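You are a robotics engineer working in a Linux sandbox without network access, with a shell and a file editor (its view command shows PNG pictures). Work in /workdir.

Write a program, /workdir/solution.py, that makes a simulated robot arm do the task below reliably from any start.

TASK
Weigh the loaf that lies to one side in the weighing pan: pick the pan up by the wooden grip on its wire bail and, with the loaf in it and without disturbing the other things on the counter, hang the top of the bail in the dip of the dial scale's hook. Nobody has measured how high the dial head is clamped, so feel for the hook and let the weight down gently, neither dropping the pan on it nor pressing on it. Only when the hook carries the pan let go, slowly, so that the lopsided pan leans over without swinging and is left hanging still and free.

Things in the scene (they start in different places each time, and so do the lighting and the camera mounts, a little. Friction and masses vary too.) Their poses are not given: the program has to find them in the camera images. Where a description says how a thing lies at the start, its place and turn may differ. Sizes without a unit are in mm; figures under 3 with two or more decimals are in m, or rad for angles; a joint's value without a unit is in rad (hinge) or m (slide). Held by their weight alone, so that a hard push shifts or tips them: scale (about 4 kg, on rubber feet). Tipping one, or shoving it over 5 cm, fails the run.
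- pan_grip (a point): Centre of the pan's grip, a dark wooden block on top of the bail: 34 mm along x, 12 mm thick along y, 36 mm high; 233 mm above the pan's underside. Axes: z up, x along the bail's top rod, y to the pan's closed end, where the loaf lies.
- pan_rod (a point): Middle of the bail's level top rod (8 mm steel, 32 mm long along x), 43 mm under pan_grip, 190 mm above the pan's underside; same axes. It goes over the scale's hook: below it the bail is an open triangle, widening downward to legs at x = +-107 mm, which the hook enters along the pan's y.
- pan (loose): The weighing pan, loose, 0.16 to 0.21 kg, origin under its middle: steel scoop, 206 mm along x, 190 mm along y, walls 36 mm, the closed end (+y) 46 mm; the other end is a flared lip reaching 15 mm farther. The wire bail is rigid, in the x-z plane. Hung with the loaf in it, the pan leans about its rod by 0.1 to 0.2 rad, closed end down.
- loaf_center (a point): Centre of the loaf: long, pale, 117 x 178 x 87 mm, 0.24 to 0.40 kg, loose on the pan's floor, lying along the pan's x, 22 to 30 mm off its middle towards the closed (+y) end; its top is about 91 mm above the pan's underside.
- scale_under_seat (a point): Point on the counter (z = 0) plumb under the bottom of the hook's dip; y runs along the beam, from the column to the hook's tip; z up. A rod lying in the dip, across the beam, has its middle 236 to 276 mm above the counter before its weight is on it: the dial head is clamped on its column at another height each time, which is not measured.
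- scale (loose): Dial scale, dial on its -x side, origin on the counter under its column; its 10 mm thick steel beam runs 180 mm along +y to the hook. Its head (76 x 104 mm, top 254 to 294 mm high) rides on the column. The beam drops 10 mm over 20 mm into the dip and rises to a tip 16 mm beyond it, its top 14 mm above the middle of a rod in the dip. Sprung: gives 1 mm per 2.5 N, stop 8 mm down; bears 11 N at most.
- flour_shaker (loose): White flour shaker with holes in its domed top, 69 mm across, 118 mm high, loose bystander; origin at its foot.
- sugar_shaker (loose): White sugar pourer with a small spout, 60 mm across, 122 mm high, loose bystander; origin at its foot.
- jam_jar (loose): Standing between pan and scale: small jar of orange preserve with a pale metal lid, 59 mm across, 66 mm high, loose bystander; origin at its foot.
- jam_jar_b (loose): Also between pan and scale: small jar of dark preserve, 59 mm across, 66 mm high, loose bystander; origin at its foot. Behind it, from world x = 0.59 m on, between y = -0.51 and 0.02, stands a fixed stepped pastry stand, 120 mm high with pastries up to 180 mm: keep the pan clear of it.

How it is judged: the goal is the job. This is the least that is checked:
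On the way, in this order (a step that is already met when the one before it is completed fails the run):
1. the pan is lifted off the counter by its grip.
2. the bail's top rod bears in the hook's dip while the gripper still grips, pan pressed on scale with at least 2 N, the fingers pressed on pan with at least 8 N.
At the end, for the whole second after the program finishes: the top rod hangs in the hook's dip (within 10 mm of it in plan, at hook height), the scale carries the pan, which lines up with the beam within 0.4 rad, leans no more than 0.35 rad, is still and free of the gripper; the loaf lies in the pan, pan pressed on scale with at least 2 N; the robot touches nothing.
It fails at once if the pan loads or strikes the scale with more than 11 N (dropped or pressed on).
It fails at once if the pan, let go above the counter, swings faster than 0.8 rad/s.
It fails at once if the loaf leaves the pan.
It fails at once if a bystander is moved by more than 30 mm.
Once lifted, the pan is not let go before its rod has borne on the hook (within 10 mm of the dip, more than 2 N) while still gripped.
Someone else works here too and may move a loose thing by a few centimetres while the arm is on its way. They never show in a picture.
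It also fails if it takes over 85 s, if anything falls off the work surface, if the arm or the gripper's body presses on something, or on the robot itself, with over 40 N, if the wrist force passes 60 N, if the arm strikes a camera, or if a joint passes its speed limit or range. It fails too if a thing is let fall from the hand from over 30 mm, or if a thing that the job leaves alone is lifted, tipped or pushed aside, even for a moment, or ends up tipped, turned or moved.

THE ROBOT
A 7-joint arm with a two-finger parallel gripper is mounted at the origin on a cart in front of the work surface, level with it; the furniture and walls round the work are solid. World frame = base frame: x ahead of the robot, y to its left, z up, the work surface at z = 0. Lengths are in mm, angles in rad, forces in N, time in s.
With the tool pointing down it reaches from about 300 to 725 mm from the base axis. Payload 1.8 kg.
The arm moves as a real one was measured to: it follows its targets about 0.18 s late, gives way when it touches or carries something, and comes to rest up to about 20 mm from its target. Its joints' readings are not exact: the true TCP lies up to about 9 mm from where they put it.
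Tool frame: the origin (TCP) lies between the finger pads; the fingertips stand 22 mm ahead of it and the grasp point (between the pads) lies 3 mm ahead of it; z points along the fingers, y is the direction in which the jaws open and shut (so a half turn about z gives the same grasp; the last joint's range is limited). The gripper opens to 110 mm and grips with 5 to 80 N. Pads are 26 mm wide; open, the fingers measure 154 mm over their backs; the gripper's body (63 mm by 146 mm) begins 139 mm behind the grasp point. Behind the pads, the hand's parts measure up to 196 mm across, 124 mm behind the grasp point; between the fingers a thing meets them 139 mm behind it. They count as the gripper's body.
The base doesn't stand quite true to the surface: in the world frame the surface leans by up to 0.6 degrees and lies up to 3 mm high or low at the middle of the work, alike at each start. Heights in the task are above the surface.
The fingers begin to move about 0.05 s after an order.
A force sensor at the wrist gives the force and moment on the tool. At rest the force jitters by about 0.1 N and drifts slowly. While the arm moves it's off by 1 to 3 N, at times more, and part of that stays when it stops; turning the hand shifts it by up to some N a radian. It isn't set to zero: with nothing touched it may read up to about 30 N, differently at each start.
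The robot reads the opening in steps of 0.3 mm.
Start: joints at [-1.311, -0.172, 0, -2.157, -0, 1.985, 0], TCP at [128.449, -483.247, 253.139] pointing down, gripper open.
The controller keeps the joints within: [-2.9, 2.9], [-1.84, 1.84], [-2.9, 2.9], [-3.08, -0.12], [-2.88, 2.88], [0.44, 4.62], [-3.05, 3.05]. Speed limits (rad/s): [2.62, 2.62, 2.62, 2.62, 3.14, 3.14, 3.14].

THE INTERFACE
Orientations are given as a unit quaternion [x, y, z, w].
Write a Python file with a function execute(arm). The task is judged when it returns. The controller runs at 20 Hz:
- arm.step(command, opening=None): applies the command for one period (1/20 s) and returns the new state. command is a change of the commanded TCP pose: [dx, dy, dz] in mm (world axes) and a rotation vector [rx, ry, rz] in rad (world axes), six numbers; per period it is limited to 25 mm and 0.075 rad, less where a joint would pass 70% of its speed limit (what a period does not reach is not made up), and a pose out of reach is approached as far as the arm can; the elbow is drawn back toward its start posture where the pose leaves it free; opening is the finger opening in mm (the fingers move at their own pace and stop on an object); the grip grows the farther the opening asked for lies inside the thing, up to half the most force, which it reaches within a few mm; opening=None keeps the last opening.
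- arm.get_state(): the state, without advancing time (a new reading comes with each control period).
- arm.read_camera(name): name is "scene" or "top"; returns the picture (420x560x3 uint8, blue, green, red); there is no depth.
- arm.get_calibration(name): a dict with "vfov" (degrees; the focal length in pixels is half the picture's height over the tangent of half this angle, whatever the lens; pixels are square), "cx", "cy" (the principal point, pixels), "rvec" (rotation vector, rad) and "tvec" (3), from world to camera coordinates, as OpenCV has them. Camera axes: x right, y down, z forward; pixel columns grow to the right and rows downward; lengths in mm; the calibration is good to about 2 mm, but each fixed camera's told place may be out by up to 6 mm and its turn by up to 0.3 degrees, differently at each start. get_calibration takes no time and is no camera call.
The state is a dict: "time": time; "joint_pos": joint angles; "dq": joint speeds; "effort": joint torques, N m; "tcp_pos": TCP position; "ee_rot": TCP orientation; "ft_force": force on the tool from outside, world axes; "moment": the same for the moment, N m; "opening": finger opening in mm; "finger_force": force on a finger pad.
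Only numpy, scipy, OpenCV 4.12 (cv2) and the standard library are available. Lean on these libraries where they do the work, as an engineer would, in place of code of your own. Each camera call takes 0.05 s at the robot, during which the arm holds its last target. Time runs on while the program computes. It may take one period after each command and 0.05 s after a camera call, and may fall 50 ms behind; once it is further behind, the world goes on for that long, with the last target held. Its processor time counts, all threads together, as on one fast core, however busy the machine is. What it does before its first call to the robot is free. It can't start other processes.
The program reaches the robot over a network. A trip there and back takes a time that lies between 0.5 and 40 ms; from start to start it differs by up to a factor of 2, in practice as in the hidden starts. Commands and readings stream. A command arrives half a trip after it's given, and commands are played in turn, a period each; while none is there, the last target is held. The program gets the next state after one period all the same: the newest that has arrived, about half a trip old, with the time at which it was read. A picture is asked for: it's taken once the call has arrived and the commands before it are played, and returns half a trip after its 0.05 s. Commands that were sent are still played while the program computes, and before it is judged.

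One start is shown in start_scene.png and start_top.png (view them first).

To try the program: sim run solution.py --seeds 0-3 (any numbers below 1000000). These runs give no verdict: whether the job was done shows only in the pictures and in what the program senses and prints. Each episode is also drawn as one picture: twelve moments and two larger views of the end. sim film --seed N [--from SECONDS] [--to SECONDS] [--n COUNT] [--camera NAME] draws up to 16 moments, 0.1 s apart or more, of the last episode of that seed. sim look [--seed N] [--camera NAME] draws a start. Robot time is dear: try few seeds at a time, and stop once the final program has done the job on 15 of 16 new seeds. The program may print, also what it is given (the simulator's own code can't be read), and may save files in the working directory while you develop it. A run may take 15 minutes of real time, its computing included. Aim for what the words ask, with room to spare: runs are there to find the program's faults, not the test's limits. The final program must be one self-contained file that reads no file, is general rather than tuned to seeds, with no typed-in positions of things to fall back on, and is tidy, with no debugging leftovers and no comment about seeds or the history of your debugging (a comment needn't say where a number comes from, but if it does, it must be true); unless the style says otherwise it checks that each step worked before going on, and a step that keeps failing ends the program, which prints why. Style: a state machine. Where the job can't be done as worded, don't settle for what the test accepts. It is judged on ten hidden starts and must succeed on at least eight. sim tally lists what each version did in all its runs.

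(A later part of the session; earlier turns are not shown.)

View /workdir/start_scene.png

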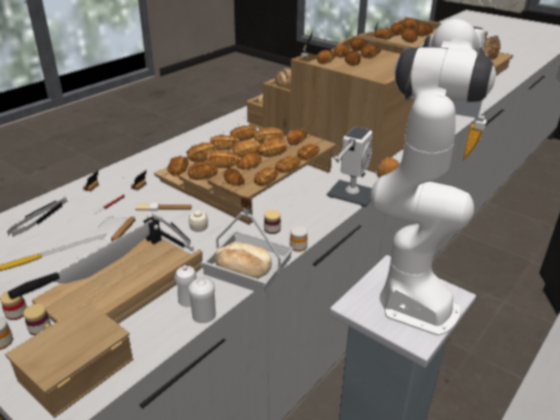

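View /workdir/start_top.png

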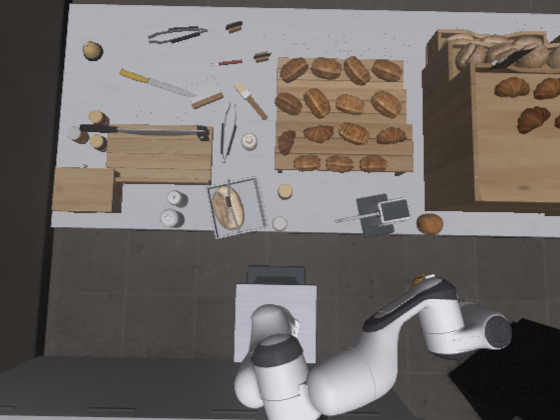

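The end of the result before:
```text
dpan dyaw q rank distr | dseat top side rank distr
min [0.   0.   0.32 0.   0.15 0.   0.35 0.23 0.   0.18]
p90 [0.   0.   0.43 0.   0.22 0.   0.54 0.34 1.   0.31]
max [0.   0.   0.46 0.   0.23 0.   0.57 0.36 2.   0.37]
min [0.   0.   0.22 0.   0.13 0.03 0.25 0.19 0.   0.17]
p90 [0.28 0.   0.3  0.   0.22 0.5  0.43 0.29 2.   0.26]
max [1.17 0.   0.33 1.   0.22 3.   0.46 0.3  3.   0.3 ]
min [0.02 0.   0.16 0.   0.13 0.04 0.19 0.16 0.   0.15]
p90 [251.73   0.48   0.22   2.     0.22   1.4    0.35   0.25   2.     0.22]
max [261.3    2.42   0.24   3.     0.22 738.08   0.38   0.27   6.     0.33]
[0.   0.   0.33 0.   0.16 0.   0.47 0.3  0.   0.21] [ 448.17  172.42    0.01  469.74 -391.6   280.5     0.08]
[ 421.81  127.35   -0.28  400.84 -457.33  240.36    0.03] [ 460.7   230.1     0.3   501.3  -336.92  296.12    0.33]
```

```bash
cd /workdir; sim run solution.py --seeds 300,14,15,141 > f2.log; grep -v -e printed f2.log
```

```text
seed 300: ran (53.7 s, 1.25 s of it while the program computed)
  peaks (forces smoothed over 0.04 s; joint_speed as a share of its limit): {'wrist_N': 6.23, 'joint_speed': 0.25}
    The pan hangs on the hook.
seed 14: ran (72.59 s, 2.17 s of it while the program computed)
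  peaks (forces smoothed over 0.04 s; joint_speed as a share of its limit): {'wrist_N': 6.02, 'joint_speed': 0.26}
    feel_for_hook: the pan came down on something higher than the dip; trying again.
    feel_for_hook: the pan came down on something higher than the dip; trying again.
    Stopped in feel_for_hook: the pan came down on something higher than the dip.
seed 15: ran (7.57 s, 0.8 s of it while the program computed)
  peaks (forces smoothed over 0.04 s; joint_speed as a share of its limit): {'wrist_N': 1.86, 'joint_speed': 0.26}
    Stopped in look_for_hook: hung on this hook, the pan would reach 16 mm into the pastry stand.
seed 141: ran (40.43 s, 1.12 s of it while the program computed)
  peaks (forces smoothed over 0.04 s; joint_speed as a share of its limit): {'wrist_N': 5.39, 'joint_speed': 0.25}
    Stopped in centre_on_hook: something stands under the pan, so that it cannot hang free.
seed 14 drawn, picture: /workdir/pics/film_121_14.png
seed 15 drawn, picture: /workdir/pics/film_121_15.png
seed 141 drawn, picture: /workdir/pics/film_121_141.png
seed 300 drawn, picture: /workdir/pics/film_121_300.png
4 run
```

```bash
cd /workdir; md5sum solution.py; sim run solution.py --seeds 400-407 > f3.log; sim run solution.py --seeds 408-415 >> f3.log; grep -v -e printed -e drawn f3.log | sed 's/peaks (.*): //' | paste -s | sed 's/seed/\nseed/g'; python3 - <<'E'
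import re,cv2,numpy as np
fs=re.findall(r'seed (\d+) drawn, picture: (\S+)',open('/workdir/f3.log').read());r=[]
for s,f in fs:
    im=cv2.imread(f)[675:,600:];t=cv2.resize(im[110:290,250:430],None,fx=2.7,fy=2.7,interpolation=cv2.INTER_CUBIC);cv2.putText(t,s,(5,22),0,.8,(0,255,255),2);r.append(t)
r+=[r[0]*0]*(-len(r)%4)
cv2.imwrite('/workdir/pics/s.png',np.vstack([np.hstack(r[i:i+4]) for i in range(0,len(r),4)]))
E
```

View /workdir/pics/s.png

```text
819e67dcc2e83437146f5560eb94e045  solution.py

seed 400: ran (54.7 s, 1.53 s of it while the program computed)	  {'wrist_N': 5.64, 'joint_speed': 0.25}	    The pan hangs on the hook.	
seed 401: ran (7.56 s, 0.99 s of it while the program computed)	  {'wrist_N': 1.84, 'joint_speed': 0.25}	    Stopped in look_for_hook: hung on this hook, the pan would reach 21 mm into the pastry stand.	
seed 402: ran (53.41 s, 1.48 s of it while the program computed)	  {'wrist_N': 6.25, 'joint_speed': 0.25}	    The pan hangs on the hook.	
seed 403: ran (53.33 s, 1.52 s of it while the program computed)	  {'wrist_N': 4.81, 'joint_speed': 0.25}	    The pan hangs on the hook.	
seed 404: ran (55.63 s, 1.88 s of it while the program computed)	  {'wrist_N': 5.98, 'joint_speed': 0.25}	    The pan hangs on the hook.	
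seed 405: ran (54.78 s, 1.38 s of it while the program computed)	  {'wrist_N': 6.0, 'joint_speed': 0.25}	    The pan hangs on the hook.	
seed 406: ran (55.63 s, 1.47 s of it while the program computed)	  {'wrist_N': 5.32, 'joint_speed': 0.25}	    The pan hangs on the hook.	
seed 407: ran (56.64 s, 1.33 s of it while the program computed)	  {'wrist_N': 5.4, 'joint_speed': 0.25}	    The pan hangs on the hook.	8 run	
seed 408: ran (60.09 s, 1.29 s of it while the program computed)	  {'wrist_N': 5.47, 'joint_speed': 0.26}	    The pan hangs on the hook.	
seed 409: ran (54.77 s, 1.23 s of it while the program computed)	  {'wrist_N': 5.33, 'joint_speed': 0.26}	    The pan hangs on the hook.	
seed 410: ran (54.68 s, 1.38 s of it while the program computed)	  {'wrist_N': 5.81, 'joint_speed': 0.25}	    The pan hangs on the hook.	
seed 411: ran (56.75 s, 1.45 s of it while the program computed)	  {'wrist_N': 5.83, 'joint_speed': 0.26}	    The pan hangs on the hook.	
seed 412: ran (57.08 s, 1.3 s of it while the program computed)	  {'wrist_N': 5.17, 'joint_speed': 0.25}	    The pan hangs on the hook.	
seed 413: ran (53.64 s, 1.07 s of it while the program computed)	  {'wrist_N': 5.27, 'joint_speed': 0.25}	    The pan hangs on the hook.	
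seed 414: ran (55.53 s, 1.83 s of it while the program computed)	  {'wrist_N': 4.65, 'joint_speed': 0.25}	    The pan hangs on the hook.	
seed 415: ran (55.3 s, 1.6 s of it while the program computed)	  {'wrist_N': 5.94, 'joint_speed': 0.25}	    The pan hangs on the hook.	8 run
```

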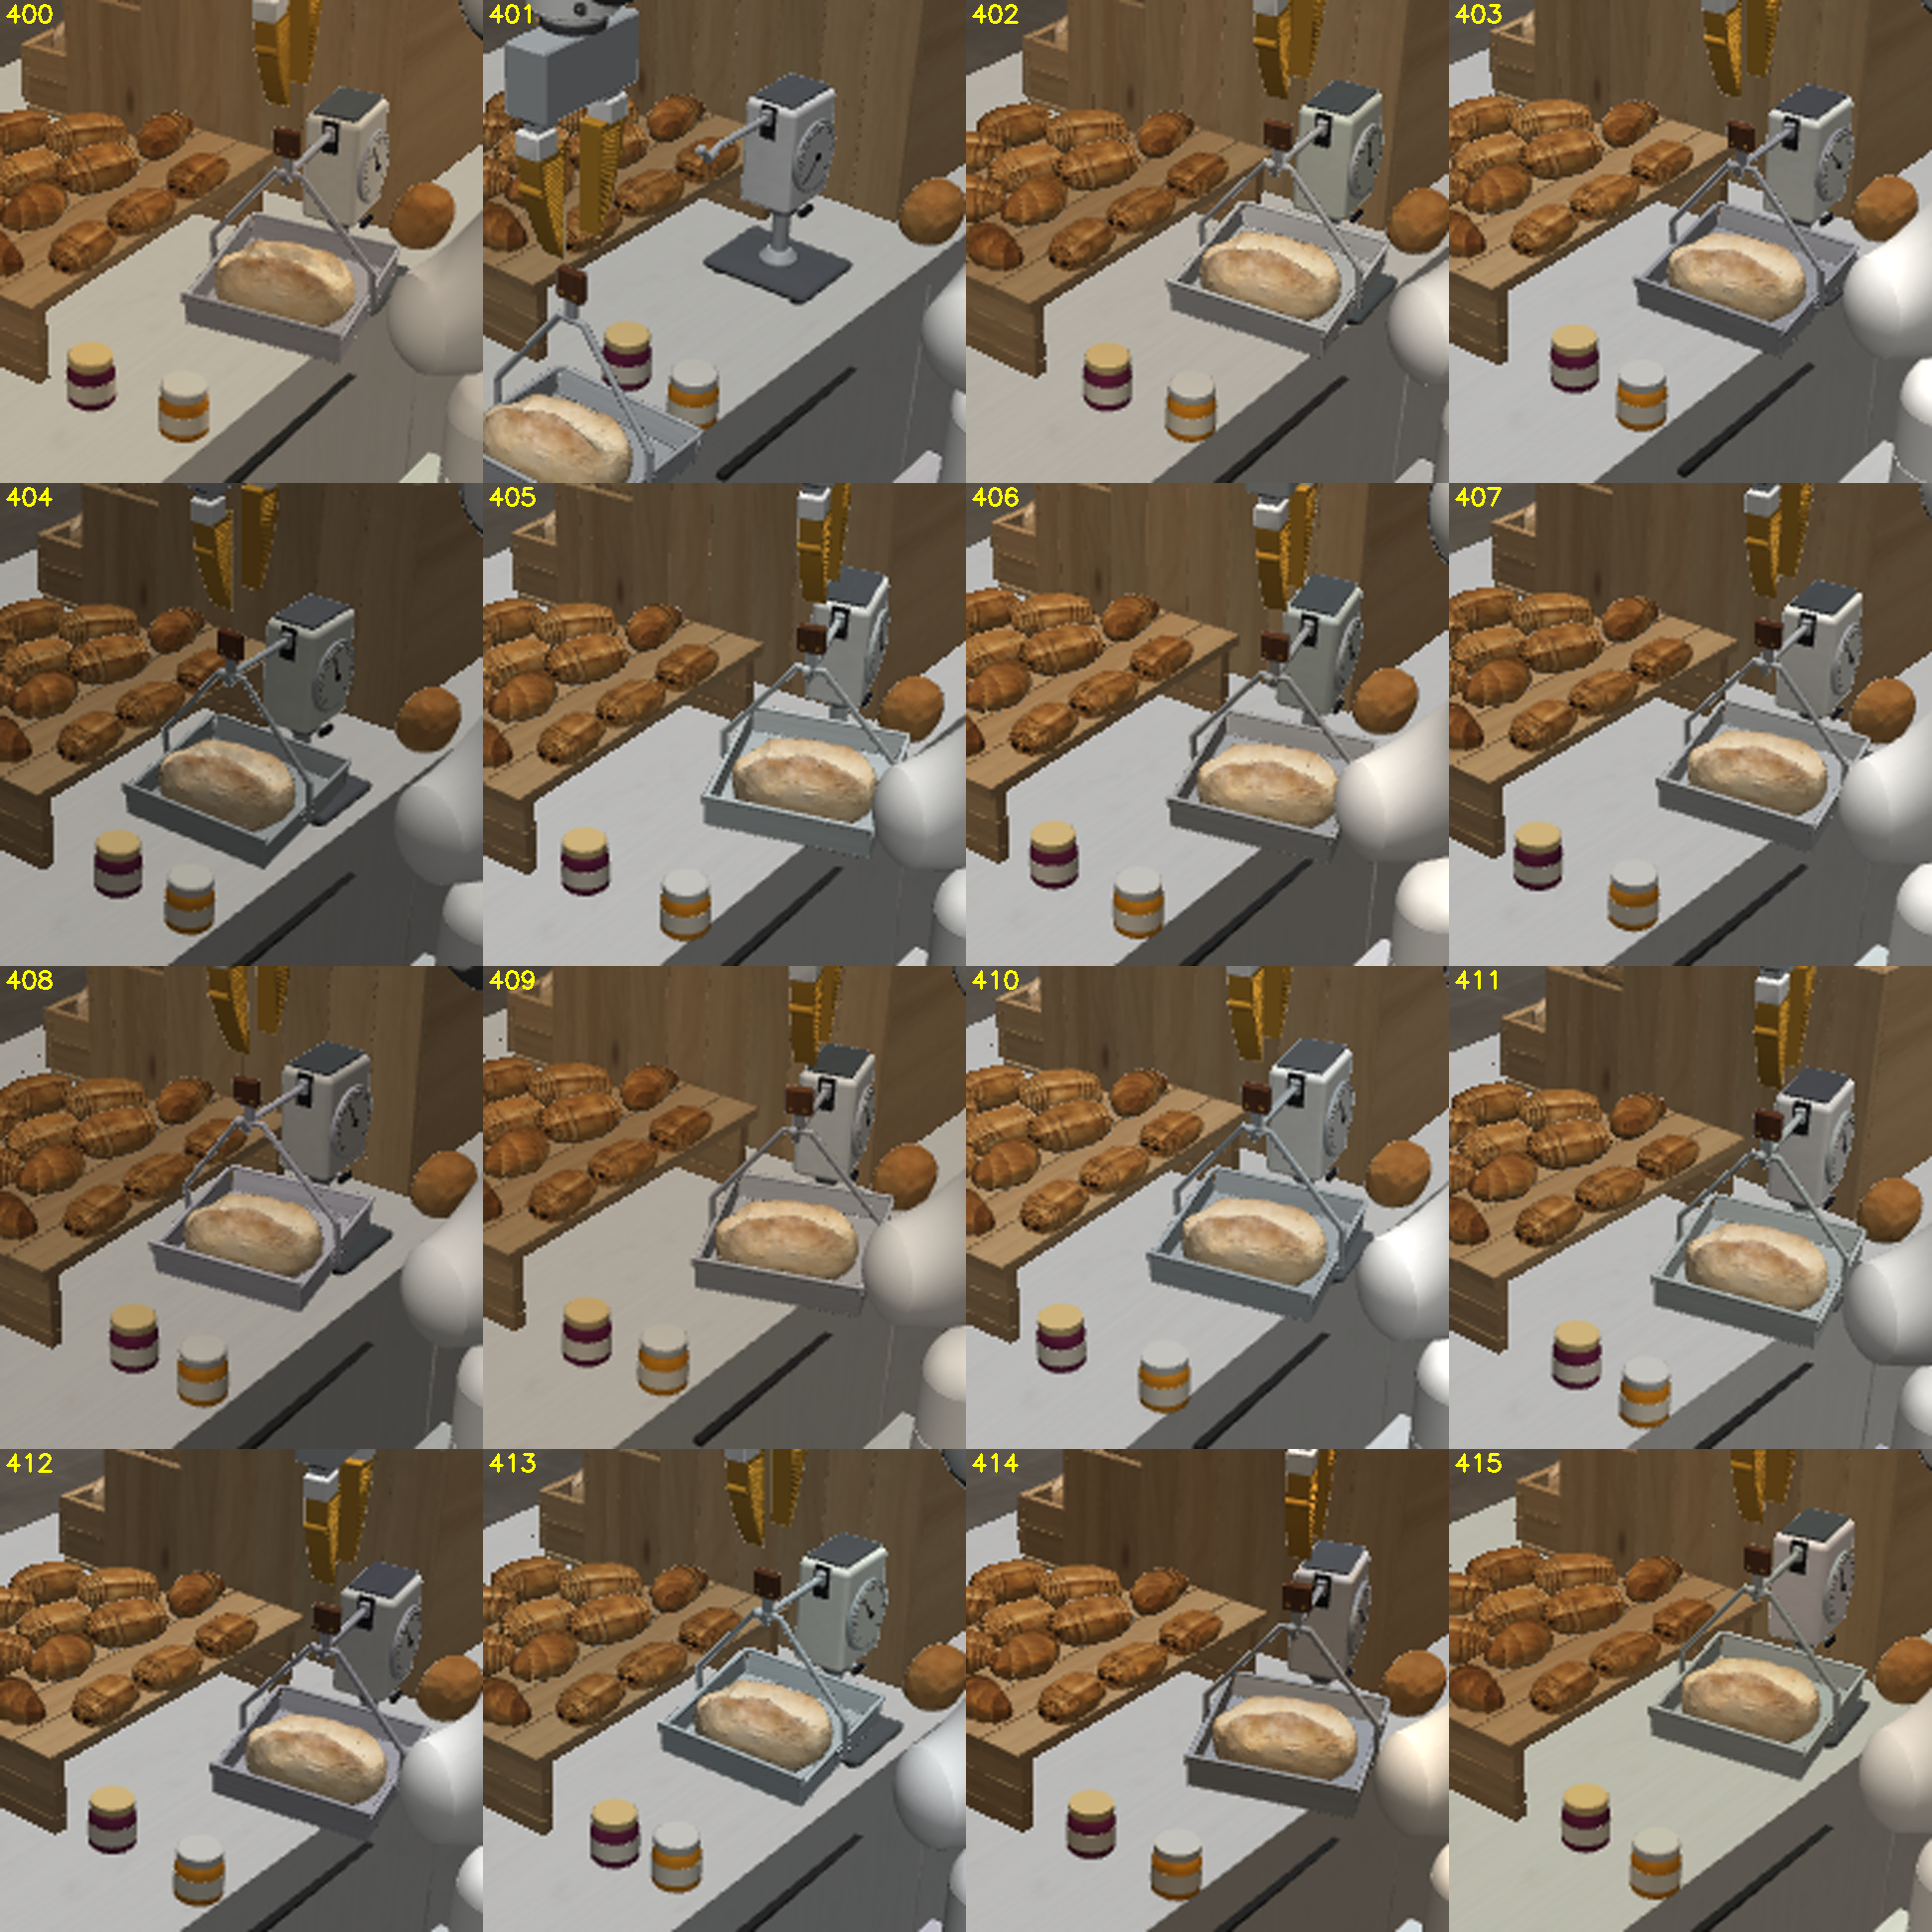

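```bash
cd /workdir; sim tally | tail -25; md5sum solution.py; grep -n -e 'print(' -e 'open(' -e -i seed solution.py 2>/dev/null; python3 - <<'E'
import pickle,glob,cv2,numpy as np,re
r=[]
for f in sorted(glob.glob('/workdir/data/e_*.pkl'))[-8:]:
    s=[p[3] for p in pickle.load(open(f,'rb'))[1] if p[1]=='scene']
    r.append(np.clip(cv2.absdiff(s[0],s[-1])[120:340,160:400].astype(int)*3,0,255).astype('u1'))
f=re.search(r'seed 401 drawn, picture: (\S+)',open('/workdir/f3.log').read())[1]
t=cv2.resize(cv2.imread(f)[675:,:600][130:270,240:480],(960,560))
cv2.imwrite('/workdir/pics/t.png',np.vstack([np.hstack(r[:4]),np.hstack(r[4:]),t]))
E
```

View /workdir/pics/t.png

```text
versions 1-2: 18 runs
version 3, d.py: 2 runs, on seeds 1-2; peak wrist force 6 N, highest fall 0 mm, largest shift of a thing to be left alone 0 mm
version 4, d.py: 4 runs, on seeds 3-6; peak wrist force 6 N, highest fall 0 mm, largest shift of a thing to be left alone 0 mm
version 5, d.py: 4 runs, on seeds 12-15; peak wrist force 60 N, highest fall 1 mm, largest shift of a thing to be left alone 18 mm
version 6, probe2.py: 65 runs, on seeds 100-163,300; peak wrist force 0 N, highest fall 0 mm, largest shift of a thing to be left alone 0 mm
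version 7, d.py: 4 runs, on seeds 141,144,146,162; peak wrist force 6 N, highest fall 0 mm, largest shift of a thing to be left alone 0 mm
version 8, i2.py: 1 runs, on seeds 103; peak wrist force 6 N, highest fall 0 mm, largest shift of a thing to be left alone 0 mm
version 9, i3.py: 1 runs, on seeds 104; peak wrist force 6 N, highest fall 0 mm, largest shift of a thing to be left alone 0 mm
version 10, i0.py: 1 runs, on seeds 101; peak wrist force 6 N, highest fall 0 mm, largest shift of a thing to be left alone 0 mm
version 11, i1.py: 1 runs, on seeds 102; peak wrist force 6 N, highest fall 0 mm, largest shift of a thing to be left alone 0 mm
version 12, d.py: 8 runs, on seeds 200-207; peak wrist force 6 N, highest fall 0 mm, largest shift of a thing to be left alone 0 mm
version 13, solution.py: 8 runs, on seeds 300-307; peak wrist force 6 N, highest fall 0 mm, largest shift of a thing to be left alone 2 mm
version 14, solution.py as it stands: 20 runs, on seeds 14-15,141,300,400-415; peak wrist force 6 N, highest fall 0 mm, largest shift of a thing to be left alone 0 mm
819e67dcc2e83437146f5560eb94e045  solution.py
solution.py:623:                print(f"Stopped in {name}: {failure}.")
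solution.py:625:            print(f"{name}: {failure}; trying again.")
solution.py:627:    print("The pan hangs on the hook.")
```

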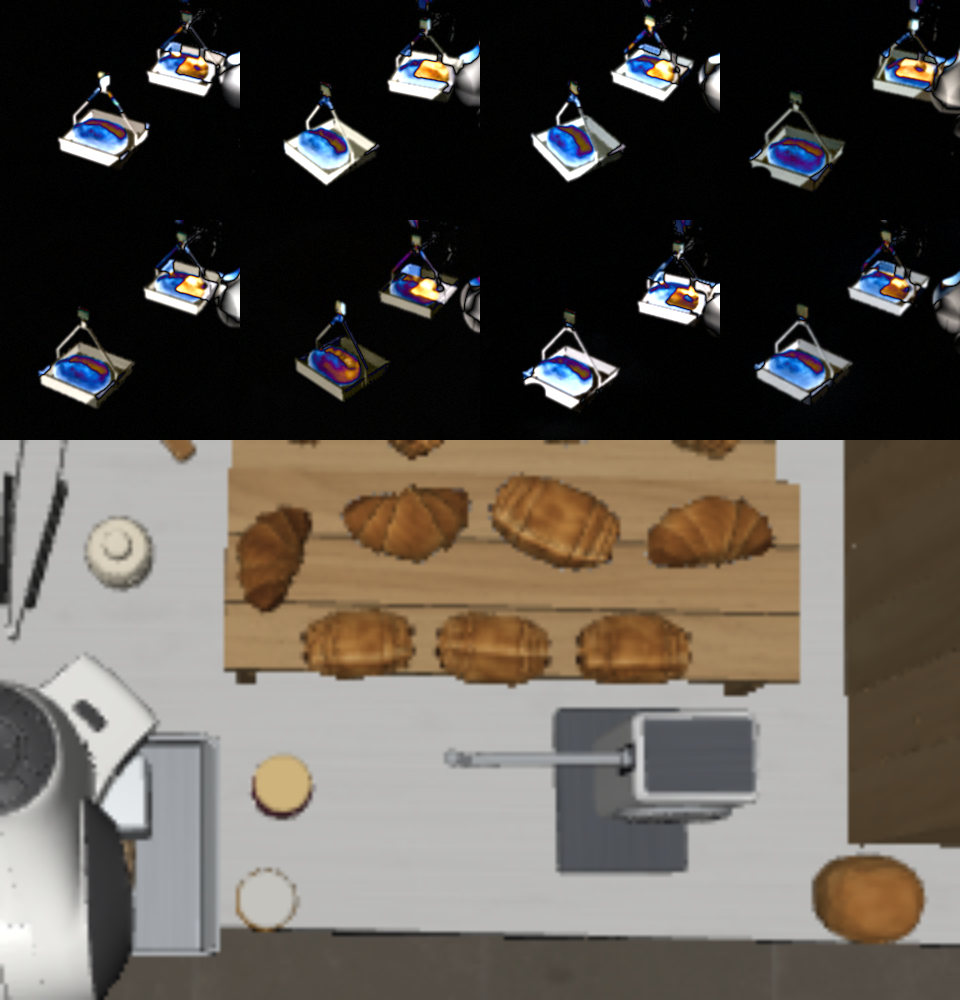

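```bash
cd /workdir; python3 - <<'E'
import subprocess,cv2,numpy as np
r=[]
for s in range(301,308):
    f=subprocess.run(f'sim film --seed {s} --from 0 --to 50 --n 2 --camera scene',shell=True,capture_output=True,text=True).stdout.split()[-1]
    im=cv2.imread(f);print(s,im.shape)
    h=im.shape[0];w=h*4//3;a,b=[cv2.resize(x,(560,420)) for x in(im[:,:w],im[:,w:2*w])]
    d=np.clip(cv2.absdiff(a,b).astype(int)*3,0,255).astype('u1')
    t=cv2.resize(np.vstack([a[170:330,160:340],d[170:330,160:340]]),None,fx=2.6,fy=2.6);cv2.putText(t,str(s),(5,22),0,.8,(0,255,255),2);r.append(t)
r.append(r[0]*0);cv2.imwrite('pics/t.png',np.vstack([np.hstack(r[:4]),np.hstack(r[4:])]))
E
```

View /workdir/pics/t.png

```text
301 (450, 1200, 3)
302 (450, 1200, 3)
303 (450, 1200, 3)
304 (450, 1200, 3)
305 (450, 1200, 3)
306 (450, 1200, 3)
307 (450, 1200, 3)
```

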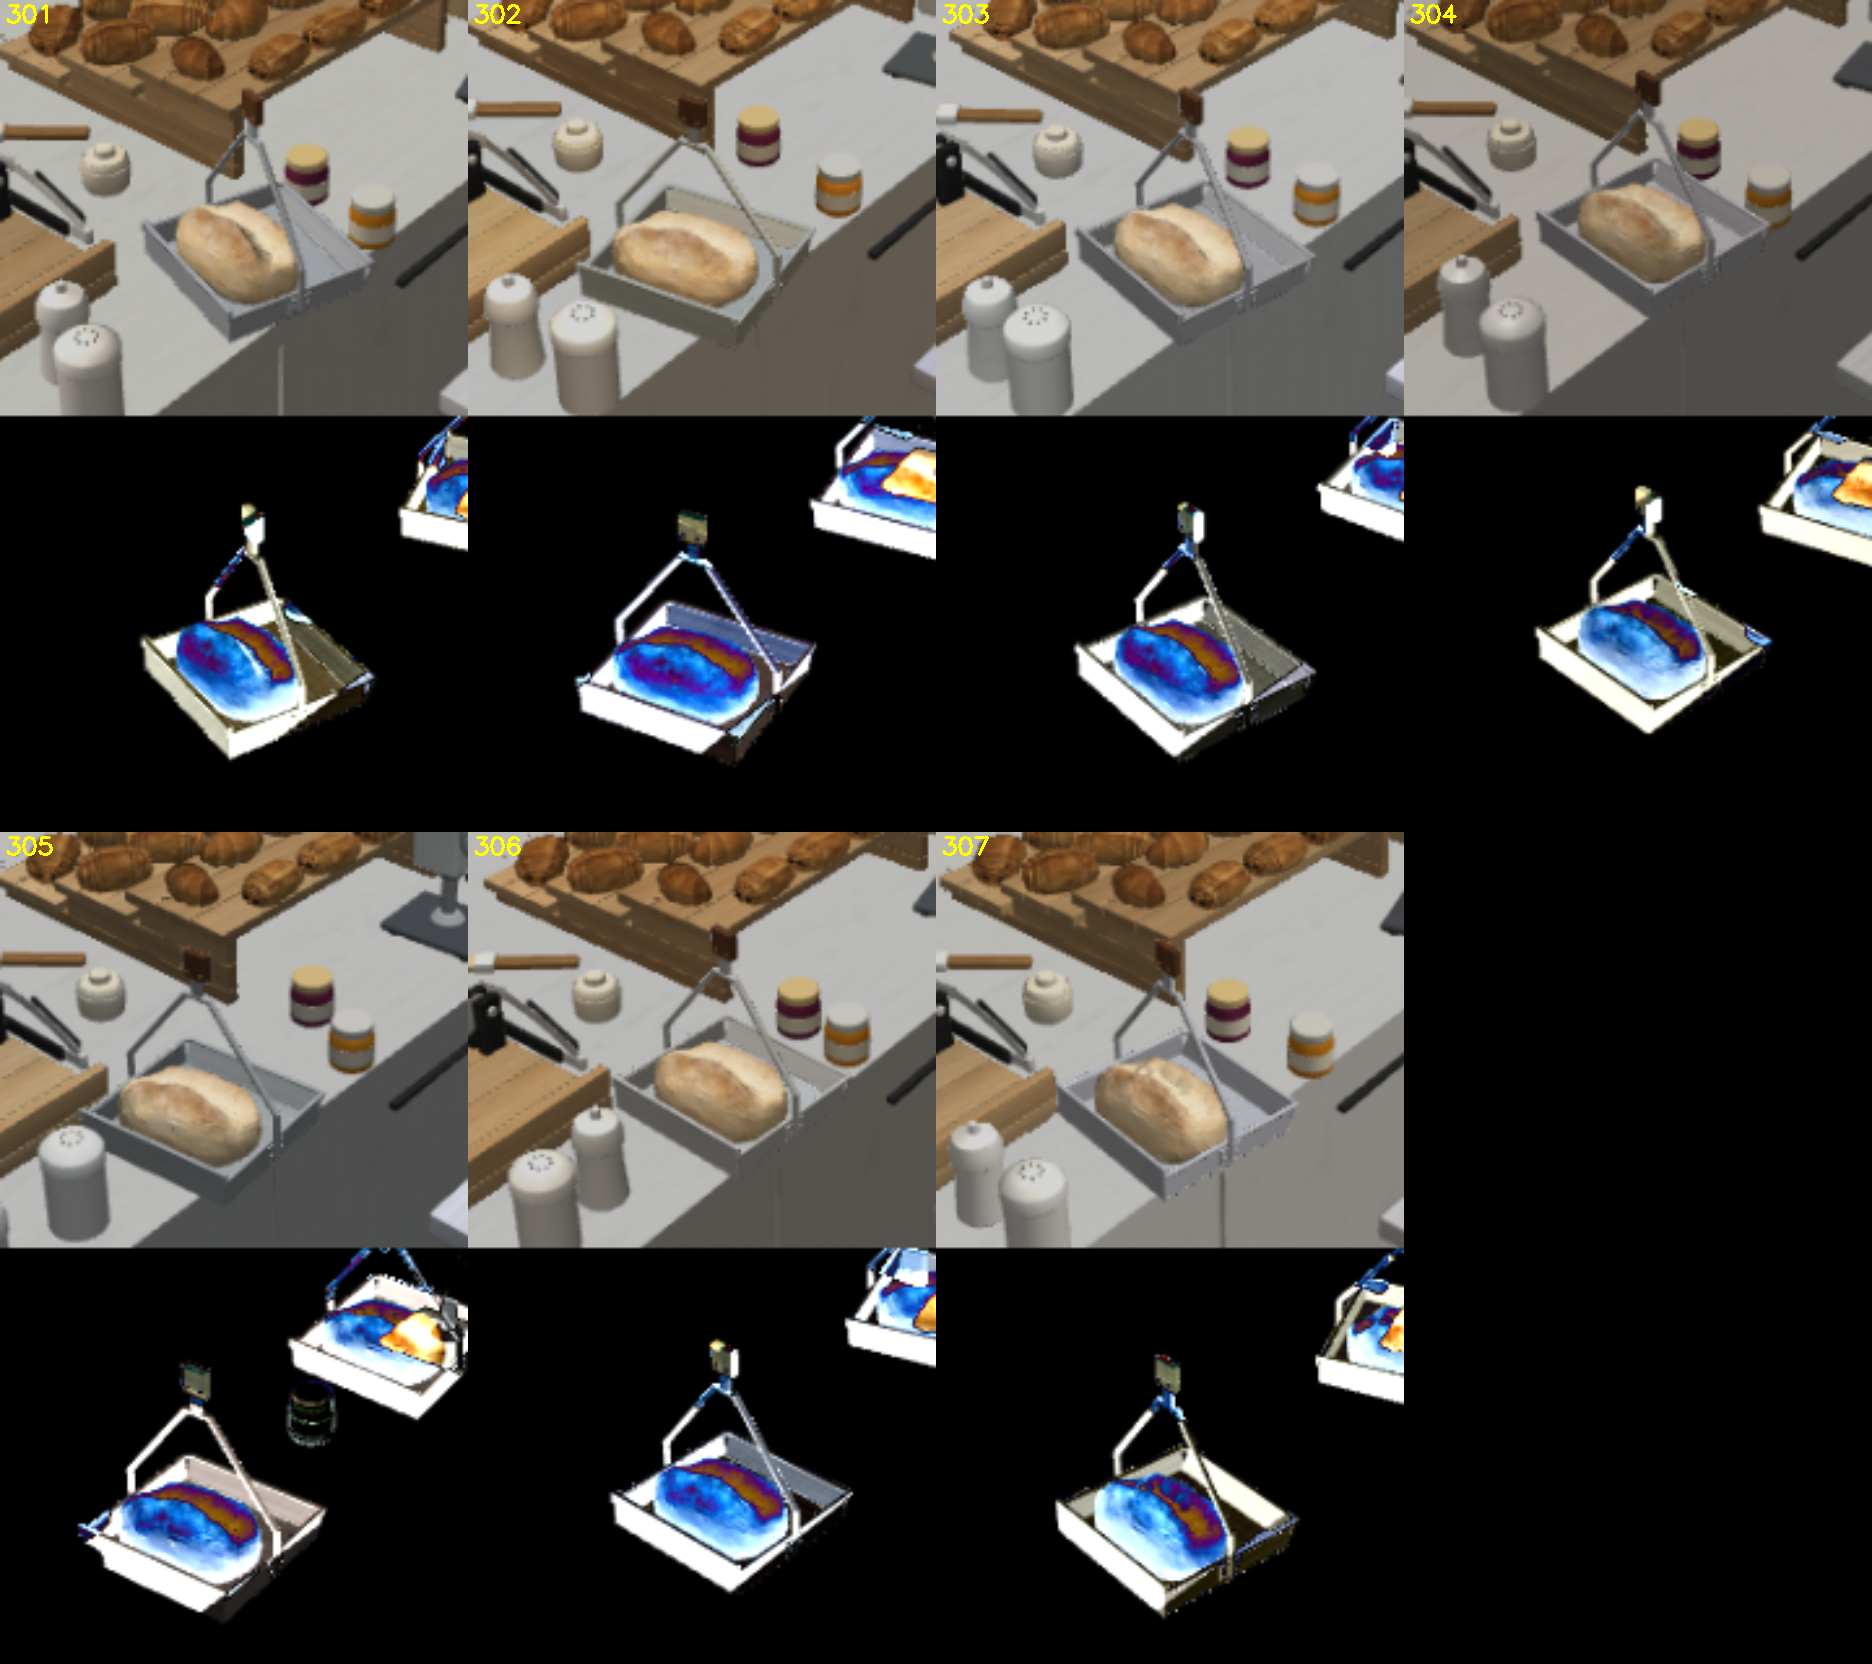

